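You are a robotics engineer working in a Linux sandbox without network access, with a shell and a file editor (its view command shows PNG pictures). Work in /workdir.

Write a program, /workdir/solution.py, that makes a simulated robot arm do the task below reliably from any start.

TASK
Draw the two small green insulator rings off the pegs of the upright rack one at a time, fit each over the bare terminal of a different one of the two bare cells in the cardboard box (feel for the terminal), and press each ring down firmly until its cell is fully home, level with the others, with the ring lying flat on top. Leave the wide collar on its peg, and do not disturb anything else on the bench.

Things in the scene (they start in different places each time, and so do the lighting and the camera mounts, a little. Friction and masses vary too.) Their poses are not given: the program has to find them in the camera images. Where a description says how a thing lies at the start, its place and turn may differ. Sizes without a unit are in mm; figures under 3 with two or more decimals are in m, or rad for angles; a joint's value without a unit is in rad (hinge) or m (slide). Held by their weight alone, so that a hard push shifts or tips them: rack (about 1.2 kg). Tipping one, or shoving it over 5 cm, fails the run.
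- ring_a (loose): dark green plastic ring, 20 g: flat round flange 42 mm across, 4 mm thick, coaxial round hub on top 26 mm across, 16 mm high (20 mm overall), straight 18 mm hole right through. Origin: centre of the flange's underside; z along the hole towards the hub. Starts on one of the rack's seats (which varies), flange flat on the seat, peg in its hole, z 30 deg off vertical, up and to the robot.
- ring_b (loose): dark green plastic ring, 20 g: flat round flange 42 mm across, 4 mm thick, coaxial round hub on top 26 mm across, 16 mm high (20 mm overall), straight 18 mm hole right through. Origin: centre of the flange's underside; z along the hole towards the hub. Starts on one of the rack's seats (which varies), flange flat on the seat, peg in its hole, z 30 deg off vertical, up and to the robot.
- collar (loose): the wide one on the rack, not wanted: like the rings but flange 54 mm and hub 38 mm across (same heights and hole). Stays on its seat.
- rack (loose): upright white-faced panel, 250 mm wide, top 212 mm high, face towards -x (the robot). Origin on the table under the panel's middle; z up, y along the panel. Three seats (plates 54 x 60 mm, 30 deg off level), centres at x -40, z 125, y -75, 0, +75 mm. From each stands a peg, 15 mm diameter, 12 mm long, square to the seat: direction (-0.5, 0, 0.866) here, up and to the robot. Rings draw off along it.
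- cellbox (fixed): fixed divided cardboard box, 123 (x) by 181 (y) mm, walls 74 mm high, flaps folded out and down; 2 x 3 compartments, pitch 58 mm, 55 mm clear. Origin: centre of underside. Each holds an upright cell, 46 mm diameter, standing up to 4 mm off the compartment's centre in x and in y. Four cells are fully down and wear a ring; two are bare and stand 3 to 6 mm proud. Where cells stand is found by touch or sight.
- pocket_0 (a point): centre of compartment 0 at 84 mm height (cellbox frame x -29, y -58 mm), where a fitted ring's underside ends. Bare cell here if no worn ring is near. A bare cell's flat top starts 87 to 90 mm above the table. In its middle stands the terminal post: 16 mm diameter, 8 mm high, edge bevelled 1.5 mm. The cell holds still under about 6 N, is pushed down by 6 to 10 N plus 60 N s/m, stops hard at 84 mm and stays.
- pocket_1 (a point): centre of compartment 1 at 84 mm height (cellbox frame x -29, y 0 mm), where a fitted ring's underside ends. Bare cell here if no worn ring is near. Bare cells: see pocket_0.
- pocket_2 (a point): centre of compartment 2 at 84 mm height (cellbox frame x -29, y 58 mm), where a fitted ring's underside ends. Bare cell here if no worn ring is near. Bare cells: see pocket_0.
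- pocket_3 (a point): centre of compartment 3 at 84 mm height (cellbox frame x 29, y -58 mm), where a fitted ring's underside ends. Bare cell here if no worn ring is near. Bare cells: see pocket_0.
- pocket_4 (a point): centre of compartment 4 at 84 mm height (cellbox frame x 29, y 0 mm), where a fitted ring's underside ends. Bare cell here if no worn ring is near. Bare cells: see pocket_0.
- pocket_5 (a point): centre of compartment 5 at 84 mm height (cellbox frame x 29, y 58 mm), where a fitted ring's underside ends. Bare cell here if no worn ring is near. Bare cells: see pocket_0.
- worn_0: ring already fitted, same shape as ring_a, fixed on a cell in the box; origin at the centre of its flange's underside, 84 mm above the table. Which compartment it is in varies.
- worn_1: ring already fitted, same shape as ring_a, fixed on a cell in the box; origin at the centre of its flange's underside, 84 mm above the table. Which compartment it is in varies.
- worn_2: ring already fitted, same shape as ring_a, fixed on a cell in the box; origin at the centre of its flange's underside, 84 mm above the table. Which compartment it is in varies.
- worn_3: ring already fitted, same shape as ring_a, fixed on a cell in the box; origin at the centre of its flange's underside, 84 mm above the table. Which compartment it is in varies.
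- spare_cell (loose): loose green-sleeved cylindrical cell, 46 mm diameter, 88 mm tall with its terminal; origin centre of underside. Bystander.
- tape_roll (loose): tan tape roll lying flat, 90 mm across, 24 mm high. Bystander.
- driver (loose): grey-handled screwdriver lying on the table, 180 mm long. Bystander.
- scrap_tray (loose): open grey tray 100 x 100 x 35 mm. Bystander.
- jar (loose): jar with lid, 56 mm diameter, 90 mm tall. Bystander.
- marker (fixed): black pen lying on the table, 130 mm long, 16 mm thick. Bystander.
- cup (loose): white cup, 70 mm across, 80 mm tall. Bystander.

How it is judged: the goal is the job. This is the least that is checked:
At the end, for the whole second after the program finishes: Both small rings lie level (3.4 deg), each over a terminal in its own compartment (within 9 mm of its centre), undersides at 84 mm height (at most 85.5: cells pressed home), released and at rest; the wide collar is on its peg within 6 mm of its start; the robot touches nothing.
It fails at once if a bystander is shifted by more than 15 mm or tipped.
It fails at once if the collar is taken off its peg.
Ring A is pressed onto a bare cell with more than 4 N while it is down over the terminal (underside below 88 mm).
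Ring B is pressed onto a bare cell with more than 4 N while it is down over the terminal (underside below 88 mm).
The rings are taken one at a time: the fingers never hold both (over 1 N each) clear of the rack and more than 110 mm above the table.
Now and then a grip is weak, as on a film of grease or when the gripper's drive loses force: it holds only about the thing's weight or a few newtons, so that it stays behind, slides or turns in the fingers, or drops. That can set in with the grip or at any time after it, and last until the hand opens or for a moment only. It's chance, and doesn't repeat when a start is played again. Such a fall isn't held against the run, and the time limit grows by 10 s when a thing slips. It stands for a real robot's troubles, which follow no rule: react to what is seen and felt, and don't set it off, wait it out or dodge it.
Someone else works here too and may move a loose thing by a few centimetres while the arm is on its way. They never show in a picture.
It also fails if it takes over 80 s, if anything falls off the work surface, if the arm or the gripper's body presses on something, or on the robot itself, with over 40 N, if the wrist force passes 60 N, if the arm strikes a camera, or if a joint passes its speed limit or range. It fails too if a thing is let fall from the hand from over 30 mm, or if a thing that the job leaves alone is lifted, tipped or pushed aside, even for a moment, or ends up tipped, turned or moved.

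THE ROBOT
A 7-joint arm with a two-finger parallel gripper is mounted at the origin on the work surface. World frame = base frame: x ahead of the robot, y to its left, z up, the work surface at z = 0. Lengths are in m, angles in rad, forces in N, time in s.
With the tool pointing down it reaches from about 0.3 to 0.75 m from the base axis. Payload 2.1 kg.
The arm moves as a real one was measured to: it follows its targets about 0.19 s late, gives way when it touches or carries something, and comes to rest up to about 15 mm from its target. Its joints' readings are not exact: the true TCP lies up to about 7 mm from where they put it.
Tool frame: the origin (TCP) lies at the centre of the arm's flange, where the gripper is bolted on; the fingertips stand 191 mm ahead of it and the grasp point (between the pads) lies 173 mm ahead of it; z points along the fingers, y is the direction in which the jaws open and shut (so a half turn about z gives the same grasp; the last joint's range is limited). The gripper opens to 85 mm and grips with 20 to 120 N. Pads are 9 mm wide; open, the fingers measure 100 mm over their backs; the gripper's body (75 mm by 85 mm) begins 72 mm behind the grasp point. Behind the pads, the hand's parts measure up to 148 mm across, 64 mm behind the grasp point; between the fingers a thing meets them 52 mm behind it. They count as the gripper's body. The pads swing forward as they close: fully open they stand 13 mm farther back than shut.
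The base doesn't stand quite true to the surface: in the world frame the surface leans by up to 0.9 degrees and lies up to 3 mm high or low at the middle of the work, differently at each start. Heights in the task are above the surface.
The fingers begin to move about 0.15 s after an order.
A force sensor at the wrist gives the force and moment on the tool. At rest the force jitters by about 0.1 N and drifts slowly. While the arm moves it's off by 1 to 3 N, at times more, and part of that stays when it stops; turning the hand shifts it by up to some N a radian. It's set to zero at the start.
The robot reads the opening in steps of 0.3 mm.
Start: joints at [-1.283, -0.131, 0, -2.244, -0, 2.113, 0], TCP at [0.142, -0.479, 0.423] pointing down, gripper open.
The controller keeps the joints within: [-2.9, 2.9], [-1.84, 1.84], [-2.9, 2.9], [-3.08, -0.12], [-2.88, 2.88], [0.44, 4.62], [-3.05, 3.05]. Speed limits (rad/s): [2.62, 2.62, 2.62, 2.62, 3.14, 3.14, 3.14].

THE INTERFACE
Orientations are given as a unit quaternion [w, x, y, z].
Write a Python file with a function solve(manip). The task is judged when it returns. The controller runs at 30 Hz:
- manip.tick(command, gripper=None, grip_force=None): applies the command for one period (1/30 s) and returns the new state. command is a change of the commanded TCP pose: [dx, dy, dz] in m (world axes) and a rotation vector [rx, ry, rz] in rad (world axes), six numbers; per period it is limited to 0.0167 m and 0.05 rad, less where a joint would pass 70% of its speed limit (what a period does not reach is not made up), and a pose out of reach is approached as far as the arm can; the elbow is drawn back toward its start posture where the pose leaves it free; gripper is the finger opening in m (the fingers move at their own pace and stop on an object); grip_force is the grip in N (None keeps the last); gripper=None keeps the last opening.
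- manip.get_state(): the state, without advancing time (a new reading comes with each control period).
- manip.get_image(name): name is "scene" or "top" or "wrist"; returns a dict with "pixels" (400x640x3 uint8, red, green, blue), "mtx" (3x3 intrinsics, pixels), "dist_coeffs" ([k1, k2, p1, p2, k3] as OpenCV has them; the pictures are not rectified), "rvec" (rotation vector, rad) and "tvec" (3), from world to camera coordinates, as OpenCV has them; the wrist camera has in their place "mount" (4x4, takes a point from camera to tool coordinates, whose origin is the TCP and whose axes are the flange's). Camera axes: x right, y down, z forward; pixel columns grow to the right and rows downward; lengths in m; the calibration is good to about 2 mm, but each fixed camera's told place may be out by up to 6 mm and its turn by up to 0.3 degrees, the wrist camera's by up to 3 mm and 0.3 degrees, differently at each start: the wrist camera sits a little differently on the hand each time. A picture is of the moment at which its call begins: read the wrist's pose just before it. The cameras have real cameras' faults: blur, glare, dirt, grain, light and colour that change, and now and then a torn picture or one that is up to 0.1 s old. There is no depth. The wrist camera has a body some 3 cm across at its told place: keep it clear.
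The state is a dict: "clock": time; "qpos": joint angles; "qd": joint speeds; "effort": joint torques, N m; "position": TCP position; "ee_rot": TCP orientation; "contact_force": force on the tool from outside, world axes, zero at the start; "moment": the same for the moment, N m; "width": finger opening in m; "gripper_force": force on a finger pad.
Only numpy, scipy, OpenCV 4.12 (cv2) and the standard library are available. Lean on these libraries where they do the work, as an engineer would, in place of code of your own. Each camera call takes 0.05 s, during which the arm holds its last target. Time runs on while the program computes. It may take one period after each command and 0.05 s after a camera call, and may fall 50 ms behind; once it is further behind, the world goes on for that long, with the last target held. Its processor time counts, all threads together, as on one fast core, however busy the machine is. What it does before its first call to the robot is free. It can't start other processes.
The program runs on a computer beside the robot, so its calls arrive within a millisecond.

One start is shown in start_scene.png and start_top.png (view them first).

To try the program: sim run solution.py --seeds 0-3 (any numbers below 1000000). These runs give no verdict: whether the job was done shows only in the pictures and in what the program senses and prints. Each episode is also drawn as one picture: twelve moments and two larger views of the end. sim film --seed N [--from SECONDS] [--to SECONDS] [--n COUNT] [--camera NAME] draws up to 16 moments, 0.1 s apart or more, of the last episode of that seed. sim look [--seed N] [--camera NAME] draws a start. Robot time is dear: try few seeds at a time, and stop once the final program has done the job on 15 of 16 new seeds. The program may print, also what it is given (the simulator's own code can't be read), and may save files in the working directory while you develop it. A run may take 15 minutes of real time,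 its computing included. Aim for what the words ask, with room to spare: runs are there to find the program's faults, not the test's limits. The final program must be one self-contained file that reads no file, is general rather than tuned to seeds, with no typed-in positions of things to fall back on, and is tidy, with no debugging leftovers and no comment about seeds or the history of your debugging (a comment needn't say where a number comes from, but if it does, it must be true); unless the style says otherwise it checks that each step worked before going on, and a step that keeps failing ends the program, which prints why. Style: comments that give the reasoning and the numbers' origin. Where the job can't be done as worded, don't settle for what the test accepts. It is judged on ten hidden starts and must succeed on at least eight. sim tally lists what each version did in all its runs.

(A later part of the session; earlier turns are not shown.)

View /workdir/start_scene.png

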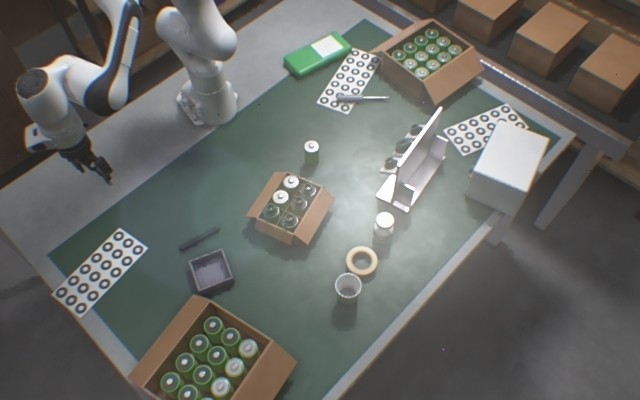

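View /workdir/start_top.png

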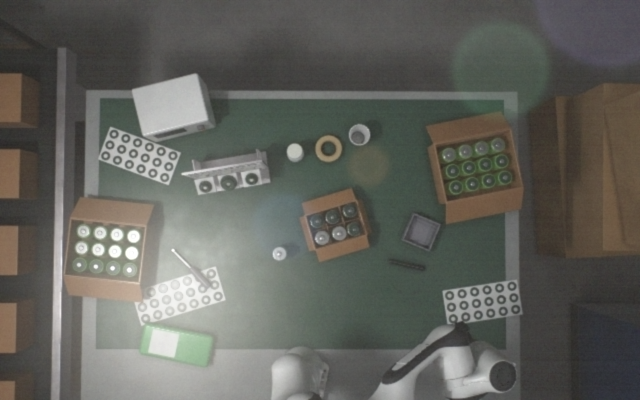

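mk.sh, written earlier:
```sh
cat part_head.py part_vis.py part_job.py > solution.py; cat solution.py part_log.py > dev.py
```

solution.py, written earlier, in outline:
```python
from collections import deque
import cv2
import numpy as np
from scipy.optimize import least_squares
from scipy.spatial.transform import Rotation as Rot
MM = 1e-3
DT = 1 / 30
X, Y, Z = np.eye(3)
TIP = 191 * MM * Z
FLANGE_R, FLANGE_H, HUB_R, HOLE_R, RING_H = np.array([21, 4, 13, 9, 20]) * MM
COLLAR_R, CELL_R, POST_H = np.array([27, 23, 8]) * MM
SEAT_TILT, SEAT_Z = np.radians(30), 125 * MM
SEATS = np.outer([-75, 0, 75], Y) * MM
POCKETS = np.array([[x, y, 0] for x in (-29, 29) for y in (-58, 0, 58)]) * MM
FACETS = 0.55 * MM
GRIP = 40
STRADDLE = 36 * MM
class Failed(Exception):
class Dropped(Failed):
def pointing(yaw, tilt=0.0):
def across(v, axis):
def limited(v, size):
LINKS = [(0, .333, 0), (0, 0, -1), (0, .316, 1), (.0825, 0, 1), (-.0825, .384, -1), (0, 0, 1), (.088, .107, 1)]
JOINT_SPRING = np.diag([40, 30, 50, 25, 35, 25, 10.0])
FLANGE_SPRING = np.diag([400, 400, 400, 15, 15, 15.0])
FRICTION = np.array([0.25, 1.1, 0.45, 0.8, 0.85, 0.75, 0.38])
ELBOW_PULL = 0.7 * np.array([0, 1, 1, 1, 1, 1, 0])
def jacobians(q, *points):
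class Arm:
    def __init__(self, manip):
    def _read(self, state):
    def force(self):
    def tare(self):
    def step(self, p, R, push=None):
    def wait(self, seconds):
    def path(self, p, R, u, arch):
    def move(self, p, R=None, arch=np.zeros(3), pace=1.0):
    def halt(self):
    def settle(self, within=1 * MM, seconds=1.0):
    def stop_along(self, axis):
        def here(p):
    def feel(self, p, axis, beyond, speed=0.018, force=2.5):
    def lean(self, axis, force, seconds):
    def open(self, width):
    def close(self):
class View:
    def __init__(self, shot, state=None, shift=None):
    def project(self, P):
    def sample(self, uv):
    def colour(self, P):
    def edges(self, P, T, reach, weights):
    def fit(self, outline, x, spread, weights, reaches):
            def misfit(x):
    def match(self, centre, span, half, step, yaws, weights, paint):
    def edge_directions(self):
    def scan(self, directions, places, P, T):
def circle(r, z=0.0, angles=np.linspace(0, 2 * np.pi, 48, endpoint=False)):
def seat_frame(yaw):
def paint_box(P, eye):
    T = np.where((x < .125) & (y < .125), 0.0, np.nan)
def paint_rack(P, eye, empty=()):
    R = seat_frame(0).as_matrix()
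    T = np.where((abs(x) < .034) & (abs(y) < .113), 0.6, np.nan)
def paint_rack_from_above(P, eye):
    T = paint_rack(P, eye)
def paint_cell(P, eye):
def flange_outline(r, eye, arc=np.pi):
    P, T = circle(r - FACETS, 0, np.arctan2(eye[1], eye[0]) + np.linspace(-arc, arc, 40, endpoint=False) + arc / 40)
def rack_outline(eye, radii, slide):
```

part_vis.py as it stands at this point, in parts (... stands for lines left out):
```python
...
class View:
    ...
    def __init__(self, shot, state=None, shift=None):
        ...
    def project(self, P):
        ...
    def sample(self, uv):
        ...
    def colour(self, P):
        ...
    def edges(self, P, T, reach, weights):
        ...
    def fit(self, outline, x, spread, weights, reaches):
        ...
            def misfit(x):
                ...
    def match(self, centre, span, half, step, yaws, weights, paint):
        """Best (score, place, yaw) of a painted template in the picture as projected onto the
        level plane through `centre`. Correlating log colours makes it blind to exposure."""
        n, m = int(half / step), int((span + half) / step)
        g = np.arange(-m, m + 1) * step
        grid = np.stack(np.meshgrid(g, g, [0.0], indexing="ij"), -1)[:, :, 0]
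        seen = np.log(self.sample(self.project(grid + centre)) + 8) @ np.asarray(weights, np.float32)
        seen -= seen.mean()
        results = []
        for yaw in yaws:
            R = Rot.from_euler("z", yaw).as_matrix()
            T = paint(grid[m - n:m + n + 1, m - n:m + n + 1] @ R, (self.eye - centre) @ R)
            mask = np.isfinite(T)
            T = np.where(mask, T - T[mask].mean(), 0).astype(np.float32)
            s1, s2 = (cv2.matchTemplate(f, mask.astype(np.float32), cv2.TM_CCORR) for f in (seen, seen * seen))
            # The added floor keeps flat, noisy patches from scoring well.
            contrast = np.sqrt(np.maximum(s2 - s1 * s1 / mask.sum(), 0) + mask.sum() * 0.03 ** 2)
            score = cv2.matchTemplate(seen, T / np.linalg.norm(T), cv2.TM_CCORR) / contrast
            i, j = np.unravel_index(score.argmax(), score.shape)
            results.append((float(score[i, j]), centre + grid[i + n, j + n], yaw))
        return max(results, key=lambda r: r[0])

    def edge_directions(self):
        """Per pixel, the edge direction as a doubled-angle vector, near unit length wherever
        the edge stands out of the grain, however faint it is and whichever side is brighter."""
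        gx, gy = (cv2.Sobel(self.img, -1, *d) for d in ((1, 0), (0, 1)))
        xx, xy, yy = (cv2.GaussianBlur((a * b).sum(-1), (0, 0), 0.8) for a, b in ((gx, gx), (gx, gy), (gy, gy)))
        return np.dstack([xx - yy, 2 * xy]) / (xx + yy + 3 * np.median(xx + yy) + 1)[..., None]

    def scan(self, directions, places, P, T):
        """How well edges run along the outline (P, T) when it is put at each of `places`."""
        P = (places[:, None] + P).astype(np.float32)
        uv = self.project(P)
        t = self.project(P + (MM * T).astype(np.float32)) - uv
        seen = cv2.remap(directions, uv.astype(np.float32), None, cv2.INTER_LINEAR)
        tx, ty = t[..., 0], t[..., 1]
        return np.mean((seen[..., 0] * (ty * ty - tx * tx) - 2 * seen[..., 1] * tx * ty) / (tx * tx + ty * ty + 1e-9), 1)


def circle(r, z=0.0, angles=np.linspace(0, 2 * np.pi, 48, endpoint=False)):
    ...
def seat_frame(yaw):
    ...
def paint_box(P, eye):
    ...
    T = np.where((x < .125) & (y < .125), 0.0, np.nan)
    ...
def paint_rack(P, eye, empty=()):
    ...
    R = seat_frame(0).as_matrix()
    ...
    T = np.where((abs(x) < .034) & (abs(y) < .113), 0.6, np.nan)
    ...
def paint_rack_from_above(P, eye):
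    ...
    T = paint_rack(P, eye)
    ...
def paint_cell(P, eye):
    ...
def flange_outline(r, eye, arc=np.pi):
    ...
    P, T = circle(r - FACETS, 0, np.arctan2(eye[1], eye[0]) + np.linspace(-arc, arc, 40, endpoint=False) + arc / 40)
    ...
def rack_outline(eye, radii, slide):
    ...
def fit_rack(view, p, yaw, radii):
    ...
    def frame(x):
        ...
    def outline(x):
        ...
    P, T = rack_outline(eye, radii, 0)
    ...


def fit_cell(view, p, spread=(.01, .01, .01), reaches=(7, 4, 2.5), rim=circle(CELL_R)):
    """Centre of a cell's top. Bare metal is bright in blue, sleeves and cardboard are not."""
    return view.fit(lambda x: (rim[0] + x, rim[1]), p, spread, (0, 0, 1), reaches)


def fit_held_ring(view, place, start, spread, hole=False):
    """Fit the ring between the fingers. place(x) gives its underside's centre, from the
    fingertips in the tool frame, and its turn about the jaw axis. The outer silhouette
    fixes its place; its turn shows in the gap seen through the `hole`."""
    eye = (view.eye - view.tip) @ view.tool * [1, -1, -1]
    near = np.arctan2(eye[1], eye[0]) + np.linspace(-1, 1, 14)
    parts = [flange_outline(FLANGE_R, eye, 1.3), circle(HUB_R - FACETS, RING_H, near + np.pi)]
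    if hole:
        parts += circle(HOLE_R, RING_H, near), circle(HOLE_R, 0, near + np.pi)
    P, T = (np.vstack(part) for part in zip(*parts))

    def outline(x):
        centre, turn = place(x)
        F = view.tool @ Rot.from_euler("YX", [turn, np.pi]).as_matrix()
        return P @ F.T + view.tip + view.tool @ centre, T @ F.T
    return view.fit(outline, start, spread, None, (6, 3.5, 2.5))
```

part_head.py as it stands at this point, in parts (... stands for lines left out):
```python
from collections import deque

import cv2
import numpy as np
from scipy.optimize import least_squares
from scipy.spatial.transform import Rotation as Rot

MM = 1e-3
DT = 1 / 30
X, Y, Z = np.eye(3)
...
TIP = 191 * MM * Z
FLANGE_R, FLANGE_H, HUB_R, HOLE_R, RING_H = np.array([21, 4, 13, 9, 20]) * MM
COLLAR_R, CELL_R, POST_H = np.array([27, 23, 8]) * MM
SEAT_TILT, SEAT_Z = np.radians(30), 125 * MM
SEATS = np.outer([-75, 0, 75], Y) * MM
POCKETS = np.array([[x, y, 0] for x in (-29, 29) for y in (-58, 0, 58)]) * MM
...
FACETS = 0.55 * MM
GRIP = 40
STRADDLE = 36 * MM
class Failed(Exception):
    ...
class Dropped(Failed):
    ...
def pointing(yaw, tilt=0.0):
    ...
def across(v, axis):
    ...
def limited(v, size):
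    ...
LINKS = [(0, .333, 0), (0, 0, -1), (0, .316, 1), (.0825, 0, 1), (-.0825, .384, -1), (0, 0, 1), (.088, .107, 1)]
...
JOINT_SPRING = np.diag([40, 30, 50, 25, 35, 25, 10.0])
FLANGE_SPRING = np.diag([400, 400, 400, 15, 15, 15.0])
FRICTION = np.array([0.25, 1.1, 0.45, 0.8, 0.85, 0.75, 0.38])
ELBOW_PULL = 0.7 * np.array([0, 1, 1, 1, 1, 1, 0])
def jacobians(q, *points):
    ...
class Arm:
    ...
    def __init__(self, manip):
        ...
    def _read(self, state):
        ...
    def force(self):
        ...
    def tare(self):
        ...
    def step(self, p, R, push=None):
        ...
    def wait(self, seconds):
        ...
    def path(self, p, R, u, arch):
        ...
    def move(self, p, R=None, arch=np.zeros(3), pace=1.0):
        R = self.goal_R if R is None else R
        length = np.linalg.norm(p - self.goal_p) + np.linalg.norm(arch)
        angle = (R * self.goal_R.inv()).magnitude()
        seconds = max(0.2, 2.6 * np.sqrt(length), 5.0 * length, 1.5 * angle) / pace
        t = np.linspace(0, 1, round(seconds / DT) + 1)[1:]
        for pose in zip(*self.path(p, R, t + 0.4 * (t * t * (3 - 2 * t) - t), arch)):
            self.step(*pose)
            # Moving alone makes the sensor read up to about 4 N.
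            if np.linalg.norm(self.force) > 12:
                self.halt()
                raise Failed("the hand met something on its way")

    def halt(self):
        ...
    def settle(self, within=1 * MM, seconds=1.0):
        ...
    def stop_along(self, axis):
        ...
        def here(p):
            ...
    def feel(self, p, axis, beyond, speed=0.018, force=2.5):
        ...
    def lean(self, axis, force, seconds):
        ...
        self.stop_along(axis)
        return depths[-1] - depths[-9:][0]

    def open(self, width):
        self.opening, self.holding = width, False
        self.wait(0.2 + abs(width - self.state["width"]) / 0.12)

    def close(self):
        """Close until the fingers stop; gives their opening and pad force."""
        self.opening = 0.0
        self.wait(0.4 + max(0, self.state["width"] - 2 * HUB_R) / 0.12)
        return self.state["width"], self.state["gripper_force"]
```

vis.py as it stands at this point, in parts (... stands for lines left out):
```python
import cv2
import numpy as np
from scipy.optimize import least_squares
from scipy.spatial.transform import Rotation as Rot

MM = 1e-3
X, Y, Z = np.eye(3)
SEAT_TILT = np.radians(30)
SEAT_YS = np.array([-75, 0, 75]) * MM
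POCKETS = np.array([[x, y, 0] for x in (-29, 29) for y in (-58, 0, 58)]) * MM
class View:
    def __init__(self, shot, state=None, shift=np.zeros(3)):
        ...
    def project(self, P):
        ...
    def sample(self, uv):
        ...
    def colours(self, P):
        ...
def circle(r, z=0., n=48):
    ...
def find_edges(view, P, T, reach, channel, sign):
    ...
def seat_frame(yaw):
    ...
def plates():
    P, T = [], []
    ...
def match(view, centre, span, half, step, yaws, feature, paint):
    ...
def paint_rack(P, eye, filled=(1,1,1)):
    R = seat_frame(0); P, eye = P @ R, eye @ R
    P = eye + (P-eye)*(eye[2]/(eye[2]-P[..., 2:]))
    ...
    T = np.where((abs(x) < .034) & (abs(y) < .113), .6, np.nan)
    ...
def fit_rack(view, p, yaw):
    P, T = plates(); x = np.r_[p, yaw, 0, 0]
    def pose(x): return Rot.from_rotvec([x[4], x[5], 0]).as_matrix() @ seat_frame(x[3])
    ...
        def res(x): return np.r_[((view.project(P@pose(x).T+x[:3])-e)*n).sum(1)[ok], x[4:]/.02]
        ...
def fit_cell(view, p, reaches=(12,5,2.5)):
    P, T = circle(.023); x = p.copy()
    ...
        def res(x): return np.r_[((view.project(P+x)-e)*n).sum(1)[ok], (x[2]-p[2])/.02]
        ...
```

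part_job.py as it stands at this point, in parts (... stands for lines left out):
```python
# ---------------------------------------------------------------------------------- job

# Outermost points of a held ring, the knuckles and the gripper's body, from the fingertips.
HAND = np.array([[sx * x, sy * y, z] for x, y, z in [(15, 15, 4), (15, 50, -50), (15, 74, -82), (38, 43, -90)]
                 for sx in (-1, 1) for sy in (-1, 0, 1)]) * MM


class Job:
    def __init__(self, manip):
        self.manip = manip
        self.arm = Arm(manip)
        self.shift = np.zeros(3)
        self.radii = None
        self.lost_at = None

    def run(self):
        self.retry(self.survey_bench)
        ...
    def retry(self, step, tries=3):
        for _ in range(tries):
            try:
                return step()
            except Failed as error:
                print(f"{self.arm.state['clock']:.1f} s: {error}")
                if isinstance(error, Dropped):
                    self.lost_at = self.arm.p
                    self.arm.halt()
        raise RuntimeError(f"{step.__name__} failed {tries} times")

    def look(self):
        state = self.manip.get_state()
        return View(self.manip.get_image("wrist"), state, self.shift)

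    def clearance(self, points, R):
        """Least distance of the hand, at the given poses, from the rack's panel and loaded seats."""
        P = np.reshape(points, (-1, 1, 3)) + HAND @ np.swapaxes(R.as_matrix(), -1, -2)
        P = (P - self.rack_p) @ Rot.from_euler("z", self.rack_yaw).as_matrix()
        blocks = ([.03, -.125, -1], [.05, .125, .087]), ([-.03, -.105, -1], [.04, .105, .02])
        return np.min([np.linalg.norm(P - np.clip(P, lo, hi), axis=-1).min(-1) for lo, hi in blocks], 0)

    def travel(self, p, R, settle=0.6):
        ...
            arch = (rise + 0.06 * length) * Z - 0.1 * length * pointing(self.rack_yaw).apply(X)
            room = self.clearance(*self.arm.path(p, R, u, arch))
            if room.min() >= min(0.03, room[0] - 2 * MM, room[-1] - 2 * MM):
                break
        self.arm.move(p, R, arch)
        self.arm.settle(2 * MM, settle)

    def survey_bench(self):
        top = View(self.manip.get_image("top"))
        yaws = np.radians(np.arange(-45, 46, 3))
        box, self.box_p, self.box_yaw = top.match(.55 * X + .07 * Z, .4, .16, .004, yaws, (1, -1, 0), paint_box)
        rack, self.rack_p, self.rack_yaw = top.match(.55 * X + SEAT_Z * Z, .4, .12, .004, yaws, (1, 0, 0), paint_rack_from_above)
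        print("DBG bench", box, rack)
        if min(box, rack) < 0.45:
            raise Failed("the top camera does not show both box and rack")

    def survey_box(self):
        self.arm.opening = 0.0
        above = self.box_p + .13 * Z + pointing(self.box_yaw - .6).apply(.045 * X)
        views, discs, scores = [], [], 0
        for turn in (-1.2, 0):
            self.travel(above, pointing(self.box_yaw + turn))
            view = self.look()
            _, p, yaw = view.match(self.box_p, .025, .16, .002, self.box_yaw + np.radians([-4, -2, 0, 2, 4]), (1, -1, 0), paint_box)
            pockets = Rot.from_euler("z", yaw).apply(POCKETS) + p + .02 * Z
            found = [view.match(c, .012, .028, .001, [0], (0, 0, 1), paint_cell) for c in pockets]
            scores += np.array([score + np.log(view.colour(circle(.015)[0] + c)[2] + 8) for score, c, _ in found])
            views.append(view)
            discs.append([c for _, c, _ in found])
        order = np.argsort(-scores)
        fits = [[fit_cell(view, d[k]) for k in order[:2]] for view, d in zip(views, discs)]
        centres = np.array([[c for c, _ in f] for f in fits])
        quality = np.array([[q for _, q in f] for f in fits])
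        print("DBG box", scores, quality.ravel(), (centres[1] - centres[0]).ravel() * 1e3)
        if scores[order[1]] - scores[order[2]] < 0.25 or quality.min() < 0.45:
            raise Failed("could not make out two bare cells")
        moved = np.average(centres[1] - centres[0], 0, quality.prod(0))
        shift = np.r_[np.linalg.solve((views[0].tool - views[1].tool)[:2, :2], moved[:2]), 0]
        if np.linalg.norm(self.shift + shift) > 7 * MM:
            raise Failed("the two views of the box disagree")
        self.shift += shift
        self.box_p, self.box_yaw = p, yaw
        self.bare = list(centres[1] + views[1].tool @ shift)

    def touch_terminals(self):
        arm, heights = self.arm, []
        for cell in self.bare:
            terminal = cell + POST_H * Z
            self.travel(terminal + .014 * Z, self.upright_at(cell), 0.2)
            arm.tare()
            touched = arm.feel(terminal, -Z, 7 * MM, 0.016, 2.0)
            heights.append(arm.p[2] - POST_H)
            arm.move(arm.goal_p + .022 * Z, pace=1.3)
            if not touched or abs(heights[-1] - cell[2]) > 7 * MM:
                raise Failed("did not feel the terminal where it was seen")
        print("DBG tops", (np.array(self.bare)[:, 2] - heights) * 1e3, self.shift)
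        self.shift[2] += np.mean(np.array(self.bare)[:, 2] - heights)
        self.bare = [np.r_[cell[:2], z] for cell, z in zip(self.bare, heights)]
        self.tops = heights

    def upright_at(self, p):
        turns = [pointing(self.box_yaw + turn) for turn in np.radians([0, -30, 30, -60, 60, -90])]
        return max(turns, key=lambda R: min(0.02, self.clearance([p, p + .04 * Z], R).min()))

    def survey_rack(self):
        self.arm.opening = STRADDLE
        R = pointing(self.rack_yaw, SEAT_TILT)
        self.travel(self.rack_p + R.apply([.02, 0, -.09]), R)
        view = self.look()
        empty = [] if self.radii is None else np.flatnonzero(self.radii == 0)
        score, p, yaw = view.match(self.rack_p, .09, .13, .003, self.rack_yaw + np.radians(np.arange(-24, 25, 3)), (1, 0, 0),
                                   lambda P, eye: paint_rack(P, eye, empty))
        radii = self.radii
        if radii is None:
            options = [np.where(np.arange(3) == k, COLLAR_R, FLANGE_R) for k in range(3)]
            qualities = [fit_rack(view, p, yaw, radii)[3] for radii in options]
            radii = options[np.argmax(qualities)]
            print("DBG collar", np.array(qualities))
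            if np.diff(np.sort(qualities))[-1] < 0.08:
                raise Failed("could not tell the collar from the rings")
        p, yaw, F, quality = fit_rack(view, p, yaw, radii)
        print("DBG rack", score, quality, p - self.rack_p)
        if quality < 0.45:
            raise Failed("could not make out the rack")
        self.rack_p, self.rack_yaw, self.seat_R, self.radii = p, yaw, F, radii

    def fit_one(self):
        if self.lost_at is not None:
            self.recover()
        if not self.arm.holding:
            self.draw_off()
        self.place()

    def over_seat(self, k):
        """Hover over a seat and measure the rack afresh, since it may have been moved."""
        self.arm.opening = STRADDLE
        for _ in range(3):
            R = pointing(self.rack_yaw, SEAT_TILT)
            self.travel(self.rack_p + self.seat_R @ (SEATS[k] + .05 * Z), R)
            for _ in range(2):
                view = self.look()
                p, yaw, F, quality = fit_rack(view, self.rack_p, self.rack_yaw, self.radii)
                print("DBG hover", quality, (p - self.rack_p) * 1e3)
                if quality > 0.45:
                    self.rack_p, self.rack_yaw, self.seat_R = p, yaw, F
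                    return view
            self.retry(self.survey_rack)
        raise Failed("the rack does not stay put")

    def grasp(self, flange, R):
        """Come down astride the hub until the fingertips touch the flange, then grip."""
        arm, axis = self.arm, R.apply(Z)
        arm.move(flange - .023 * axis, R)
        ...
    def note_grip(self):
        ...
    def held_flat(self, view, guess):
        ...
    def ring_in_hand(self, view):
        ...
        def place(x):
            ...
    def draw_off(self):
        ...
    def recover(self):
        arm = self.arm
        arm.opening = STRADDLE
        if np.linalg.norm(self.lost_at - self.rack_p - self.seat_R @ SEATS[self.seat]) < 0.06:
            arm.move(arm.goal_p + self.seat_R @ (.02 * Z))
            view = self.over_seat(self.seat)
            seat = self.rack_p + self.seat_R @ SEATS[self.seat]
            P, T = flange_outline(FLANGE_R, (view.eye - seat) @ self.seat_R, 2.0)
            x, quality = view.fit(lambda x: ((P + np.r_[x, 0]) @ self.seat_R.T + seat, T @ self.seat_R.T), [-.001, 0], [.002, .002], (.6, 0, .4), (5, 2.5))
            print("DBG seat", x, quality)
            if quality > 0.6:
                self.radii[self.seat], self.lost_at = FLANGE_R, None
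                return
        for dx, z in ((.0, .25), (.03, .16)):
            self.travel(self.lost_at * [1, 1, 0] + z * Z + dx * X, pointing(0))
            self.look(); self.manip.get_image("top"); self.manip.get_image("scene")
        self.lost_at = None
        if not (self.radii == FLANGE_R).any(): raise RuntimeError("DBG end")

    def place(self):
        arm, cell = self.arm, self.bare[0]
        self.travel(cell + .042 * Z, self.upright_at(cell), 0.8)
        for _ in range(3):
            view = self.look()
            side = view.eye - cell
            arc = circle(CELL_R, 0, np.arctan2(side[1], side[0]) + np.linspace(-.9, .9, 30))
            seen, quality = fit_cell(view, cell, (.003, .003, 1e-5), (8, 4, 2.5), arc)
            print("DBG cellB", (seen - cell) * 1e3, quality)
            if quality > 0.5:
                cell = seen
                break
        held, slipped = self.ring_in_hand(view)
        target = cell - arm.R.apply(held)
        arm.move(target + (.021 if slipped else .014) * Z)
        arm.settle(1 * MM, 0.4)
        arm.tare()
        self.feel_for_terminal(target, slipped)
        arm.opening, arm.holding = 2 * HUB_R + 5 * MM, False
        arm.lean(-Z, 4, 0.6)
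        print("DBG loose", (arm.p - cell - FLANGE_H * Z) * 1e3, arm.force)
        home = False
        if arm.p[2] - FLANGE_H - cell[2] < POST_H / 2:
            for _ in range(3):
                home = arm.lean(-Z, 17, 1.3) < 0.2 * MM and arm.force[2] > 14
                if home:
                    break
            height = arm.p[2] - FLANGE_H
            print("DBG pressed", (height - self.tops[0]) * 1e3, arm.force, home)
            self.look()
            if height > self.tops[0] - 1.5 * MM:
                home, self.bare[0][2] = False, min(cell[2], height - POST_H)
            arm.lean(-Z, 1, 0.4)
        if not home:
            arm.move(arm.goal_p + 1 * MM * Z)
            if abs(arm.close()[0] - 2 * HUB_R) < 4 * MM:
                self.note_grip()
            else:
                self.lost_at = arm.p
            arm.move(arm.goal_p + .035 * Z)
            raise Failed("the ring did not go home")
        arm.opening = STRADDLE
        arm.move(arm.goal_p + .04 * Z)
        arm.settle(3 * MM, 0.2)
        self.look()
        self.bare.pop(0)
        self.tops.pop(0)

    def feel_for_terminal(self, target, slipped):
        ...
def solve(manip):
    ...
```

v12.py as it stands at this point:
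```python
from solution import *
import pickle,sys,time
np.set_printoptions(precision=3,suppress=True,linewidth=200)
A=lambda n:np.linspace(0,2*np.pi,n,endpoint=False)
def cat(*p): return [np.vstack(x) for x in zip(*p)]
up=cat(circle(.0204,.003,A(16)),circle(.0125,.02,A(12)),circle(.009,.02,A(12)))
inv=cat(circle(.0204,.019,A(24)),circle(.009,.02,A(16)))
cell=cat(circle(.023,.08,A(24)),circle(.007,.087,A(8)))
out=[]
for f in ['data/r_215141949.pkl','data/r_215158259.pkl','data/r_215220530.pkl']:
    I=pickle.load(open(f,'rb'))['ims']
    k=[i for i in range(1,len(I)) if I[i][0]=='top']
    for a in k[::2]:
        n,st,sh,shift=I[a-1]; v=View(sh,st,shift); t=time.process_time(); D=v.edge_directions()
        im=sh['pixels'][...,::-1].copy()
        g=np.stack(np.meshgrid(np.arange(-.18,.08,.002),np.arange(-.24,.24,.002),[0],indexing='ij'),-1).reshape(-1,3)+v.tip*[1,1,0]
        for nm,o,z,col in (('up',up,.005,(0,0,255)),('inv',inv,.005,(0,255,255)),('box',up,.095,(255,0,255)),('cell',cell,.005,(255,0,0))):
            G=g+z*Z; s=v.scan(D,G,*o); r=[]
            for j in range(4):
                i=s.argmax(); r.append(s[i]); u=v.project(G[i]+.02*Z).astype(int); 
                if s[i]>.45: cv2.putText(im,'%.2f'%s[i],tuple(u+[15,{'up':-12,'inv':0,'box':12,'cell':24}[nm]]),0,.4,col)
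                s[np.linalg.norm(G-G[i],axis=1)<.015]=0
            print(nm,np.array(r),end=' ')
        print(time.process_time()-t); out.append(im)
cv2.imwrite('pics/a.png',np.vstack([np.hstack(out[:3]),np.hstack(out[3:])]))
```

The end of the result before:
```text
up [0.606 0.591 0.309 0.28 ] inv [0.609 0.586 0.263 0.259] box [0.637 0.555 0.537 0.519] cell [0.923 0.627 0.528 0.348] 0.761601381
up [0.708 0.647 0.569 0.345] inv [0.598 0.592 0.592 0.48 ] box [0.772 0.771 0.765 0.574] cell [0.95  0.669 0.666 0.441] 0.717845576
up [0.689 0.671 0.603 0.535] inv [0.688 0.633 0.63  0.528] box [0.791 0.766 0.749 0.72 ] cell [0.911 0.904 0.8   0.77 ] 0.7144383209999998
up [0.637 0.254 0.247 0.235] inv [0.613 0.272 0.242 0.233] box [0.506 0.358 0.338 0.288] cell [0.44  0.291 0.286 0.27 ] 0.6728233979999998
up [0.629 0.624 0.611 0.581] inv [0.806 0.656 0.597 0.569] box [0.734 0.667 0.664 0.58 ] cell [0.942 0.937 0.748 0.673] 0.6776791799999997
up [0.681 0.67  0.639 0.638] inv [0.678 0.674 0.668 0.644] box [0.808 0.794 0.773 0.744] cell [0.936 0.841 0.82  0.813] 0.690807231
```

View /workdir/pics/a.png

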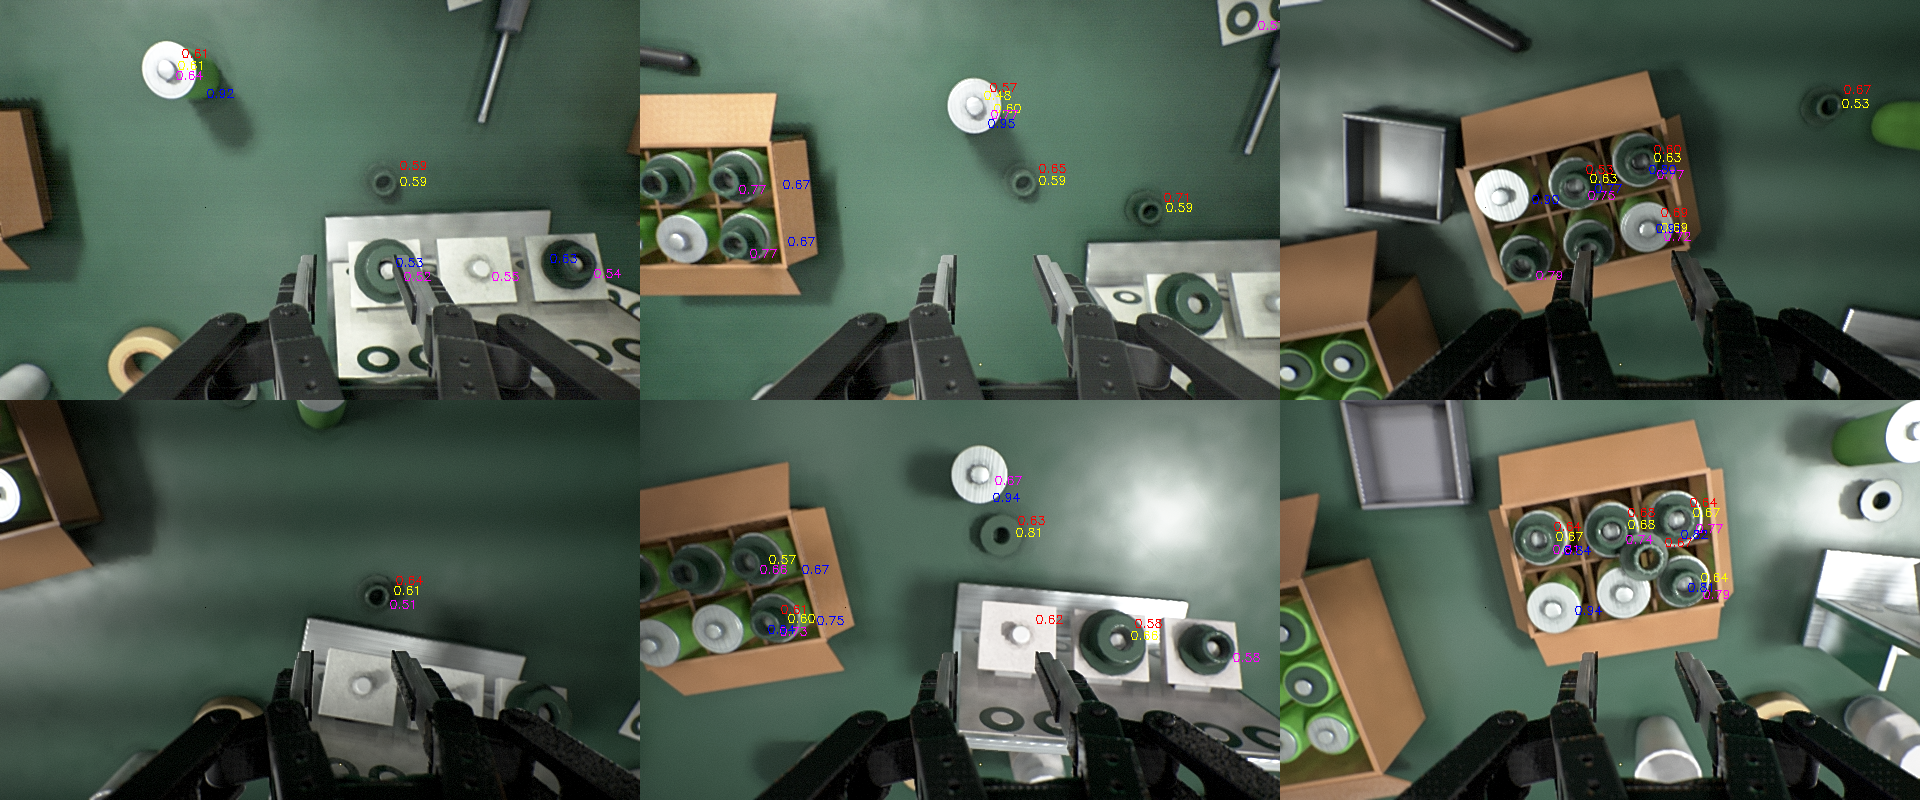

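```bash
cd /workdir; python3 - <<'E'
s=open('part_vis.py').read()
s+='''def lying(tip_over, heading):
    """Frame of a ring whose hub is tipped from the vertical towards `heading`."""
    return Rot.from_euler("ZY", [heading, tip_over])


def loose_outline(tip_over):
    """The edges of a ring that show from above, about the middle of its flange."""
    flange, hub, angles = FLANGE_R - FACETS, HUB_R - FACETS, np.linspace(0, 2 * np.pi, 16, endpoint=False)
    if tip_over == UPRIGHT:
        parts = circle(flange, 3 * MM, angles), circle(hub, RING_H, angles), circle(HOLE_R, RING_H, angles)
    elif tip_over == INVERTED:
        parts = circle(flange, 1 * MM, angles), circle(flange, 1 * MM, angles + np.pi / 16), circle(HOLE_R, 0, angles)
    else:
        upper = np.linspace(np.pi / 2, 3 * np.pi / 2, 10)
        sides = np.array([[0, y, z] for y in (-hub, hub) for z in np.linspace(.011, .019, 4)])
        parts = (circle(flange, 0, angles), circle(HOLE_R, 0, angles[::2]), circle(flange, FLANGE_H, upper),
                 circle(hub, RING_H, upper), (sides, np.tile(Z, (8, 1))))
    P, T = (np.vstack(part) for part in zip(*parts))
    return P - FLANGE_H / 2 * Z, T


def grid(xs, ys, zs):
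    return np.stack(np.meshgrid(xs, ys, zs, indexing="ij"), -1).reshape(-1, 3)


def best_pose(view, surface, poses):
    """Best (score, flange centre, tip-over, heading) of a ring resting on one of the `surface` points."""
    found = [(0, None, None, None)]
    for tip_over, heading in poses if len(surface) else []:
        R = lying(tip_over, heading)
        P, T = loose_outline(tip_over)
        places = surface + REST_HEIGHT[tip_over] * Z
        scores = view.scan(places, R.apply(P), R.apply(T))
        found.append((scores.max(), places[scores.argmax()], tip_over, heading))
    return max(found, key=lambda f: f[0])


'''
s=s.replace("def edge_directions(self):","@cached_property\n    def directions(self):").replace("def scan(self, directions, places","def scan(self, places").replace("cv2.remap(directions,","cv2.remap(self.directions,")
s=s.replace("    def scan(self","""    def busyness(self, places):
        \"\"\"Share of edge pixels around each place: near zero on the bare mat.\"\"\"
        share = cv2.GaussianBlur((np.linalg.norm(self.directions, axis=-1) > 0.55).astype(np.float32), (0, 0), 10)
        return map_coordinates(share, self.project(places).T[::-1], order=1, cval=np.nan)

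    def scan(self""")
s=s.replace("        grid = np.stack(np.meshgrid(g, g, [0.0], indexing=\"ij\"), -1)[:, :, 0]","        plane = grid(g, g, [0.0]).reshape(len(g), len(g), 3)").replace("project(grid + centre)","project(plane + centre)").replace("paint(grid[m","paint(plane[m").replace("centre + grid[i","centre + plane[i")
s=s.replace("def fit_held_ring(view, place,","def fit_held_ring(view, level, place,")
s=s.replace("    eye = (view.eye - view.tip) @ view.tool * [1, -1, -1]","    frame = view.tool @ level.as_matrix()\n    eye = (view.eye - view.tip) @ frame * [1, -1, -1]")
s=s.replace("F = view.tool @ Rot.from_euler(\"YX\"","F = frame @ Rot.from_euler(\"YX\"").replace("view.tip + view.tool @ centre","view.tip + frame @ centre")
open('part_vis.py','w').write(s)
s=open('part_head.py').read()
s=s.replace("from collections import deque\n","from collections import deque\nfrom functools import cached_property\n").replace("from scipy.optimize","from scipy.ndimage import map_coordinates\nfrom scipy.optimize")
s=s.replace("GRIP = 40","""# A loose ring rests in one of three ways; on its side it lies on the rims of flange and hub.
UPRIGHT, ON_SIDE, INVERTED = 0.0, np.pi / 2 + np.arctan2(FLANGE_R - HUB_R, RING_H - FLANGE_H), np.pi
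REST_HEIGHT = {UPRIGHT: 2 * MM, ON_SIDE: 19.7 * MM, INVERTED: 18 * MM}  # of the flange's middle
GRIP = 40""")
s=s.replace("2.6 * np.sqrt(length), 5.0 * length","2.4 * np.sqrt(length), 4.6 * length")
s=s.replace('''    def close(self):
        """Close until the fingers stop; gives their opening and pad force."""
        self.opening = 0.0
        self.wait(0.4 + max(0, self.state["width"] - 2 * HUB_R) / 0.12)
        return self.state["width"], self.state["gripper_force"]
''','''    def close(self, width):
        """Close on something `width` across that is resting on its support. A grip that
        is felt to be weak is opened and made again. True if the thing is held."""
        before = self.opening
        for _ in range(4):
            self.opening = 0.0
            self.wait(0.4 + (before - width) / 0.12)
            if abs(self.state["width"] - width) > 5 * MM:
                break
            if self.state["gripper_force"] > GRIP / 2:
                self.holding = True
                return True
            print(f"{self.state['clock']:.1f} s: weak grip, gripping again")
            self.open(before)
        self.open(before)
        return False
''')
open('part_head.py','w').write(s)

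s=open('part_job.py').read()
a=s.index("# Outermost"); b=s.index("class Job")
s=s[:a]+'''# Points on the hand's outline, from the fingertips: half sizes at each level, and the camera.
HAND = np.vstack([grid([-x, 0, x], np.linspace(-y, y, 5), [z]) for x, y, z in
                  [(10, 26, 0), (12, 35, -35), (20, 55, -55), (20, 74, -82), (38, 43, -90), (38, 43, -125),
                   (45, 45, -160), (50, 50, -200), (50, 50, -250)]] + [grid([-95], [0, 30], [-155, -190])]) * MM


def block(origin, yaw, low, high):
    return origin, Rot.from_euler("z", yaw).as_matrix(), np.multiply(low, MM), np.multiply(high, MM)


def distance(P, blocks):
    local = [((P - origin) @ R, low, high) for origin, R, low, high in blocks]
    return np.min([np.linalg.norm(Q - np.clip(Q, low, high), axis=-1) for Q, low, high in local], 0)


def clearance(points, R, blocks):
    """Least distance of the hand from the blocks, for each fingertip position."""
    return distance(np.reshape(points, (-1, 1, 3)) + HAND @ np.swapaxes(R.as_matrix(), -1, -2), blocks).min(-1)


'''+s[b:]
a=s.index("    def clearance(self"); b=s.index("    def survey_bench")
s=s[:a]+'''    def rack_blocks(self):
        """The panel, and the seats with what is on them."""
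        return [block(self.rack_p, self.rack_yaw, (32, -125, -200), (50, 125, 87)),
                block(self.rack_p, self.rack_yaw, (-27, -105, -25), (40, 105, 25))]

    def box_blocks(self):
        """The cells with their rings, and the flaps."""
        return [block(self.box_p, self.box_yaw, (-62, -91, -200), (62, 91, 34)),
                block(self.box_p, self.box_yaw, (-108, -91, -200), (108, 91, -10)),
                block(self.box_p, self.box_yaw, (-62, -112, -200), (62, 112, -10))]

    def travel(self, p, R, settle=0.6):
        """Go to a pose along the lowest arch that stays clear of the rack. A ring is also
        carried well in front of it, so that one that falls does not strike the seats."""
        u = np.linspace(0, 1, 25)
        length = np.linalg.norm(p - self.arm.goal_p)
        back = -min(0.2 * length, 0.06) * self.arm.holding * pointing(self.rack_yaw).apply(X)
        for rise in np.arange(0, 0.2, 0.02):
            arch = (rise + 0.06 * length) * Z + back
            room = clearance(*self.arm.path(p, R, u, arch), self.rack_blocks())
            if room.min() >= min(0.03, room[0] - 2 * MM, room[-1] - 2 * MM):
                break
        self.arm.move(p, R, arch)
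        self.arm.settle(2 * MM, settle)

'''+s[b:]
s=s.replace("        self.lost_at = None\n\n    def run","        self.lost_at = None\n        self.tilt = 0.0\n\n    def run")
s=s.replace('''        self.bare = list(centres[1] + views[1].tool @ shift)
''','''        self.bare = list(centres[1] + views[1].tool @ shift)
        self.pockets = pockets
        colours = np.log([view.colour(circle(.016)[0] + c) + 8 for c in np.array(discs[1])[order]])
        self.metal, self.plastic = colours[:2].mean(0), colours[2:].mean(0)
''')
s=s.replace("        self.tops = heights\n","        self.tops = heights\n        self.box_p[2] = np.mean(heights) - .0185\n")
s=s.replace("pointing(self.box_yaw + turn) for turn in np.radians([0, -30","pointing(self.box_yaw + turn, self.tilt) for turn in np.radians([0, -30").replace("self.clearance([p, p + .04 * Z], R)","clearance([p, p + .04 * Z], R, self.rack_blocks())")
s=s.replace('''        self.rack_p, self.rack_yaw, self.seat_R, self.radii = p, yaw, F, radii
''','''        if self.radii is None:
            self.seats = list(np.flatnonzero(radii == FLANGE_R))
        self.rack_p, self.rack_yaw, self.seat_R, self.radii = p, yaw, F, radii
''')
s=s.replace('''                if isinstance(error, Dropped):
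                    self.lost_at = self.arm.p
                    self.arm.halt()
''','')
a=s.index("    def fit_one"); b=s.index("    def over_seat")
s=s[:a]+'''    def fit_one(self):
        try:
            if self.lost_at is not None:
                self.recover()
            elif not self.arm.holding:
                self.draw_off()
            self.place()
        except Dropped:
            self.lost()
            raise

    def lost(self):
        """Back away, and note where to look for the ring: first on its seat, if that is near."""
        arm = self.arm
        arm.halt()
        if np.linalg.norm(arm.p - self.rack_p - self.seat_R @ SEATS[self.seat]) < 0.055:
            self.seats.insert(0, self.seat)
        else:
            self.lost_at = arm.p
        arm.move(arm.p - arm.R.apply(max(0.02, 0.15 - arm.p[2]) * Z))

'''+s[b:]
a=s.index("    def grasp"); b=s.index("    def place")
s=s[:a]+'''    def grasp(self, flange, R, tilt=0.0, doubt=7 * MM):
        """Come down astride the hub until the fingertips touch the flange, then grip."""
        arm, axis = self.arm, R.apply(Z)
        arm.move(flange - (.016 + doubt) * axis, R)
        arm.settle(1.2 * MM, 0.5)
        arm.tare()
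        touched = arm.feel(flange, axis, doubt, 0.022)
        print("DBG touch", touched, arm.R.inv().apply(arm.p - flange) * 1e3)
        if touched and (arm.p - flange) @ axis > -doubt - 3 * MM:
            arm.move(arm.goal_p - 1.2 * MM * axis)
            if arm.close(2 * HUB_R):
                return self.note_grip(tilt)
        arm.move(arm.goal_p - .04 * axis)
        raise Failed("no firm grip on the ring's hub")

    def note_grip(self, tilt):
        self.tilt, self.level = tilt, Rot.from_euler("y", -tilt)
        self.sole = FLANGE_H + 4.5 * MM * abs(np.sin(tilt))
        self.gripped, quality = self.held_flat(self.look(), np.zeros(2))
        print("DBG gripped", self.gripped * 1e3, quality)

    def held_flat(self, view, guess):
        return fit_held_ring(view, self.level, lambda x: (np.r_[x, self.sole], 0), guess, [.003, .002])

    def ring_in_hand(self, view):
        """From the fingertips to the centre of the ring's underside, and whether it has slipped."""
        frame = self.arm.R * self.level
        flat, quality = self.held_flat(view, self.gripped)
        down = Rot.from_euler("y", -SEAT_TILT / 2)

        def place(x):
            return np.r_[self.gripped, self.sole] + down.apply(x[:3]) + .008 * np.sin(x[3]) * X, x[3]

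        def fit(slide, turn):
            return fit_held_ring(view, self.level, place, [0, 0, slide, turn], [.0015, .001, .006, .15], True)
        turn = fit(0, 0)[0][3]
        print("DBG flat", flat * 1e3, quality, turn)
        if quality > 0.5 and abs(flat[0] - self.gripped[0]) < 1.2 * MM and abs(turn) < 0.17:
            return frame.apply(np.r_[flat, self.sole]), False
        x, quality = max((fit(slide, turn) for slide in (0, .005, .01) for turn in (-.25, 0, .25)), key=lambda f: f[1])
        print("DBG slipped", place(x), quality)
        return frame.apply(place(x)[0]), True

    def draw_off(self):
        arm = self.arm
        if not self.seats:
            raise RuntimeError("no ring is left on the rack")
        k = self.seat = self.seats[0]
        view = self.over_seat(k)
        F = self.seat_R
        seat = self.rack_p + F @ SEATS[k]
        ring, plate = (view.colour(circle(r, z, np.radians(a))[0] @ F.T + seat)[0] for r, z, a in
                       ((.016, FLANGE_H, np.arange(0, 360, 15)), (.033, 0, [50, 130, 230, 310])))
        P, T = loose_outline(UPRIGHT)
        places = (grid(range(-12, 7), range(-6, 7), [2, 6, 10]) * MM) @ F.T + seat
        scores = view.scan(places, P @ F.T, T @ F.T) - 5 * (places - seat) @ F[:, 2]
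        print("DBG seat", ring / plate, scores.max(), (places[scores.argmax()] - seat) @ F * 1e3)
        if ring > 0.8 * plate and scores.max() < 0.5:
            self.seats.pop(0)
            self.radii[k], self.lost_at = 0, seat - .06 * pointing(self.rack_yaw).apply(X)
            raise Failed("the ring is no longer on its seat")
        R = Rot.from_matrix(F) * pointing(0)
        axis = R.apply(Z)
        self.grasp(places[scores.argmax()] - FLANGE_H / 2 * axis, R)
        self.radii[self.seats.pop(0)] = 0
        gripped_at = arm.goal_p
        arm.move(gripped_at - .026 * axis, pace=0.7)
        if arm.state["gripper_force"] < GRIP / 2:
            arm.feel(gripped_at, axis, 2 * MM, 0.025)
            arm.open(STRADDLE)
            self.lost()
            raise Failed("the grip weakened, so the ring was put back on its peg")

    # ------------------------------------------------------------------ a ring that fell

    def table_z(self, P):
        """Height of the bench under P, from the box and the rack that stand on it."""
        known = np.array([self.box_p - .07 * Z, self.rack_p - SEAT_Z * Z])
        weights = 1 / (np.sum((P[..., None, :2] - known[:, :2]) ** 2, -1) + 1e-3)
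        return weights @ known[:, 2] / weights.sum(-1)

    def is_plastic(self, view, P):
        colour = np.log(view.colour(P) + 8)
        return np.linalg.norm(colour - self.plastic) < np.linalg.norm(colour - self.metal)

    def spot(self, view):
        """The loose ring in a picture from above, or None. Also notes what stands around it."""
        table = grid(np.arange(-.2, .1, .002), np.arange(-.3, .3, .002), [0]) + view.tip * [1, 1, 0]
        table[:, 2] = self.table_z(table)
        self.around = self.rack_blocks() + self.box_blocks()
        busy = view.busyness(table + .01 * Z)
        self.clear = table[busy < 0.03]
        # The spare cell tips easily, and its top would pass for a ring.
        tops = table + .08 * Z
        tops = tops[(view.busyness(tops) > 0.05) & (distance(tops, self.around) > 0.03)]
        scores = view.scan(tops, *circle(CELL_R, 0, np.linspace(0, 2 * np.pi, 24, endpoint=False)))
        if len(tops) and scores.max() > 0.7 and not self.is_plastic(view, circle(.016)[0] + tops[scores.argmax()]):
            self.spare = [block(tops[scores.argmax()], 0, (-22, -22, -100), (22, 22, 8))]
        self.around += self.spare

        table = table[busy > 0.08]
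        rays = table[:, None] + (view.eye - table)[:, None] * np.linspace(.03, .5, 12)[:, None]
        table = table[distance(rays, self.around).min(1) > 2 * MM]
        # On top of the cells, but not where a fitted ring is.
        box = Rot.from_euler("z", self.box_yaw).apply(grid(range(-64, 65, 2), range(-92, 93, 2), [17, 27]) * MM) + self.box_p
        fitted = [c for c in self.pockets if all(np.linalg.norm((c - cell)[:2]) > .02 for cell in self.bare)]
        box = box[np.linalg.norm((box[:, None] - fitted)[..., :2], axis=-1).min(1) > .012]
        box = box[view.busyness(box) > 0]
        flat = [(UPRIGHT, 0), (INVERTED, 0)]
        for surface, poses in (table, flat), (box, flat), (table, [(ON_SIDE, h) for h in np.radians(np.arange(0, 360, 20))]):
            for _ in range(4):
                score, p, tip_over, heading = best_pose(view, surface, poses)
                print("DBG spot", len(surface), score, p, tip_over, heading)
                if score < 0.5:
                    break
                # Printed rings have white middles and bare cells are metal all over.
                R = lying(tip_over, heading)
                if self.is_plastic(view, R.apply(circle(.016)[0]) + p) and (surface is box or self.is_plastic(view, circle(.005)[0] + p)):
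                    return p, tip_over, heading
                surface = surface[np.linalg.norm((surface - p)[:, :2], axis=1) > .008]
        return None

    def search(self, near):
        """Look down on the place where the ring was lost, then on the bench around it."""
        for dx, dy in (.07, 0), (.22, 0), (-.08, 0), (.07, .25), (.07, -.25):
            p = near * [1, 1, 0] + [dx, dy, 0]
            self.travel(p * np.clip(np.linalg.norm(p), .36, .72) / np.linalg.norm(p) + .26 * Z, pointing(0), 0.3)
            found = self.spot(self.look())
            if found:
                return found
        raise Failed("could not find the ring that fell")

    def approach(self, p, options, blocks):
        """Hover over p in the first of the orientations whose way in is clear."""
        depths = np.linspace(0, .16, 9)
        rooms = [clearance(p - np.outer(depths, pointing(*o).apply(Z)), pointing(*o), blocks).min() for o in options]
        best = int(np.argmax(np.minimum(rooms, 0.012)))
        print("DBG approach", np.degrees(options[best]), rooms[best])
        if rooms[best] < 2 * MM:
            raise Failed("the ring lies where the hand cannot reach it")
        R = pointing(*options[best])
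        axis = R.apply(Z)
        self.travel(p - axis * max(.06, (.15 - p[2]) / -axis[2]), R, 0)
        self.arm.move(p - .06 * axis)
        self.arm.settle(2 * MM, 0.5)
        return options[best]

    def recover(self):
        arm = self.arm
        for _ in range(4):
            p, tip_over, heading = self.search(self.lost_at)
            self.lost_at = p
            in_box = p[2] - self.table_z(p) > .05
            blocks = self.around
            if in_box:
                blocks = self.rack_blocks() + [block(c, self.box_yaw, (-13, -13, -100), (13, 13, 16))
                                               for c in self.pockets if np.linalg.norm((c - p)[:2]) > .02]
            yaws = np.radians([0, -30, 30, -60, 60, -90, 90])
            if tip_over == UPRIGHT:
                options = [(yaw, tilt) for tilt in np.radians([0, 15, 30, -15]) for yaw in yaws]
            elif tip_over == INVERTED:
                options = [(yaw, side * lean) for lean in np.radians([40, 25, 0]) for yaw in yaws for side in (1, -1)]
            else:
                yaw = (heading + np.pi / 2) % np.pi - np.pi / 2
                options = [(yaw, -np.cos(heading - yaw) * lean) for lean in np.radians([40, 25, 10, -5, -20])]
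            arm.opening = STRADDLE if tip_over == UPRIGHT else 2 * FLANGE_R + .014
            yaw, tilt = self.approach(p, options, blocks)
            try:
                surface = p - REST_HEIGHT[tip_over] * Z + grid(range(-10, 11), range(-10, 11), [-6, 0, 6] if in_box else [0]) * MM
                poses = [(ON_SIDE, heading + h) for h in np.radians([-14, -7, 0, 7, 14])] if tip_over == ON_SIDE else [(UPRIGHT, 0), (INVERTED, 0)]
                score, p, seen, _ = best_pose(self.look(), surface, poses)
                print("DBG close", score, p, seen, _)
                if score < 0.45:
                    raise Failed("what looked like the ring from above is not")
                if seen == UPRIGHT:
                    arm.opening = STRADDLE
                    self.grasp(p + FLANGE_H / 2 * Z, arm.goal_R, tilt, .012 if in_box else .009)
                    self.lost_at = None
                    return
                self.roll_over(p, yaw, tilt, blocks)
            finally:
                axis = arm.goal_R.apply(Z)
                arm.move(arm.goal_p - axis * max(.03, (.15 - arm.goal_p[2]) / -axis[2]))
        raise Failed("could not stand the ring upright")

    def roll_over(self, p, yaw, tilt, blocks):
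        arm = self.arm
        raise RuntimeError("DBG roll")

'''+s[b:]
s=s.replace("        self.tilt = 0.0\n","        self.tilt = 0.0\n        self.spare = []\n")
s=s.replace("target = cell - arm.R.apply(held)","target = cell - held").replace("- FLANGE_H * Z) * 1e3, arm.force)","- self.sole * Z) * 1e3, arm.force)").replace("if arm.p[2] - FLANGE_H - cell[2]","if arm.p[2] - self.sole - cell[2]").replace("height = arm.p[2] - FLANGE_H","height = arm.p[2] - self.sole")
s=s.replace("if height > self.tops[0] - 1.5 * MM:","if height > self.tops[0] - 0.5 * MM:")
s=s.replace('''            if abs(arm.close()[0] - 2 * HUB_R) < 4 * MM:
                self.note_grip()''','''            if arm.close(2 * HUB_R):
                self.note_grip(self.tilt)''')
open('part_job.py','w').write(s)
E
sh mk.sh; cat > v13.py <<'E'
from solution import *
import pickle,sys,time,solution
np.set_printoptions(precision=3,suppress=True,linewidth=200)
def job(f):
    I=pickle.load(open(f,'rb'))['ims']; j=Job.__new__(Job); j.spare=[]; j.shift=np.zeros(3); j.radii=None
    class M:
        k=0
        def get_state(s): return I[s.k][1]
        def get_image(s,n): s.k+=1; return I[s.k-1][2]
    class A: pass
    j.manip=M(); j.arm=A(); j.travel=lambda *a:None
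    j.survey_bench(); j.survey_box(); j.box_p[2]=np.mean(j.bare,0)[2]-I[3][3][2]-.0185; j.shift=I[3][3]; j.survey_rack()
    return j,I
if __name__=='__main__':
  for f in ['data/r_215141949.pkl','data/r_215158259.pkl','data/r_215220530.pkl']:
    j,I=job(f)
    k=[i for i in range(1,len(I)) if I[i][0]=='top']
    for a in k[::2]:
        n,st,sh,shift=I[a-1]; v=View(sh,st,shift); t=time.process_time(); r=j.spot(v); print('=>',r,[b[0] for b in j.spare],len(j.clear),time.process_time()-t)
E
OMP_NUM_THREADS=1 python3 v13.py | grep -v -E "bench|DBG box|collar|rack"
```

```text
Traceback (most recent call last):
  File "/workdir/v13.py", line 1, in <module>
    from solution import *
  File "/workdir/solution.py", line 886
    fits = [fit_held_ring(view, place, [0, 0, slide, turn], [.0015, .001, .006, .15], True)
                                                                                           ^
IndentationError: unindent does not match any outer indentation level
```

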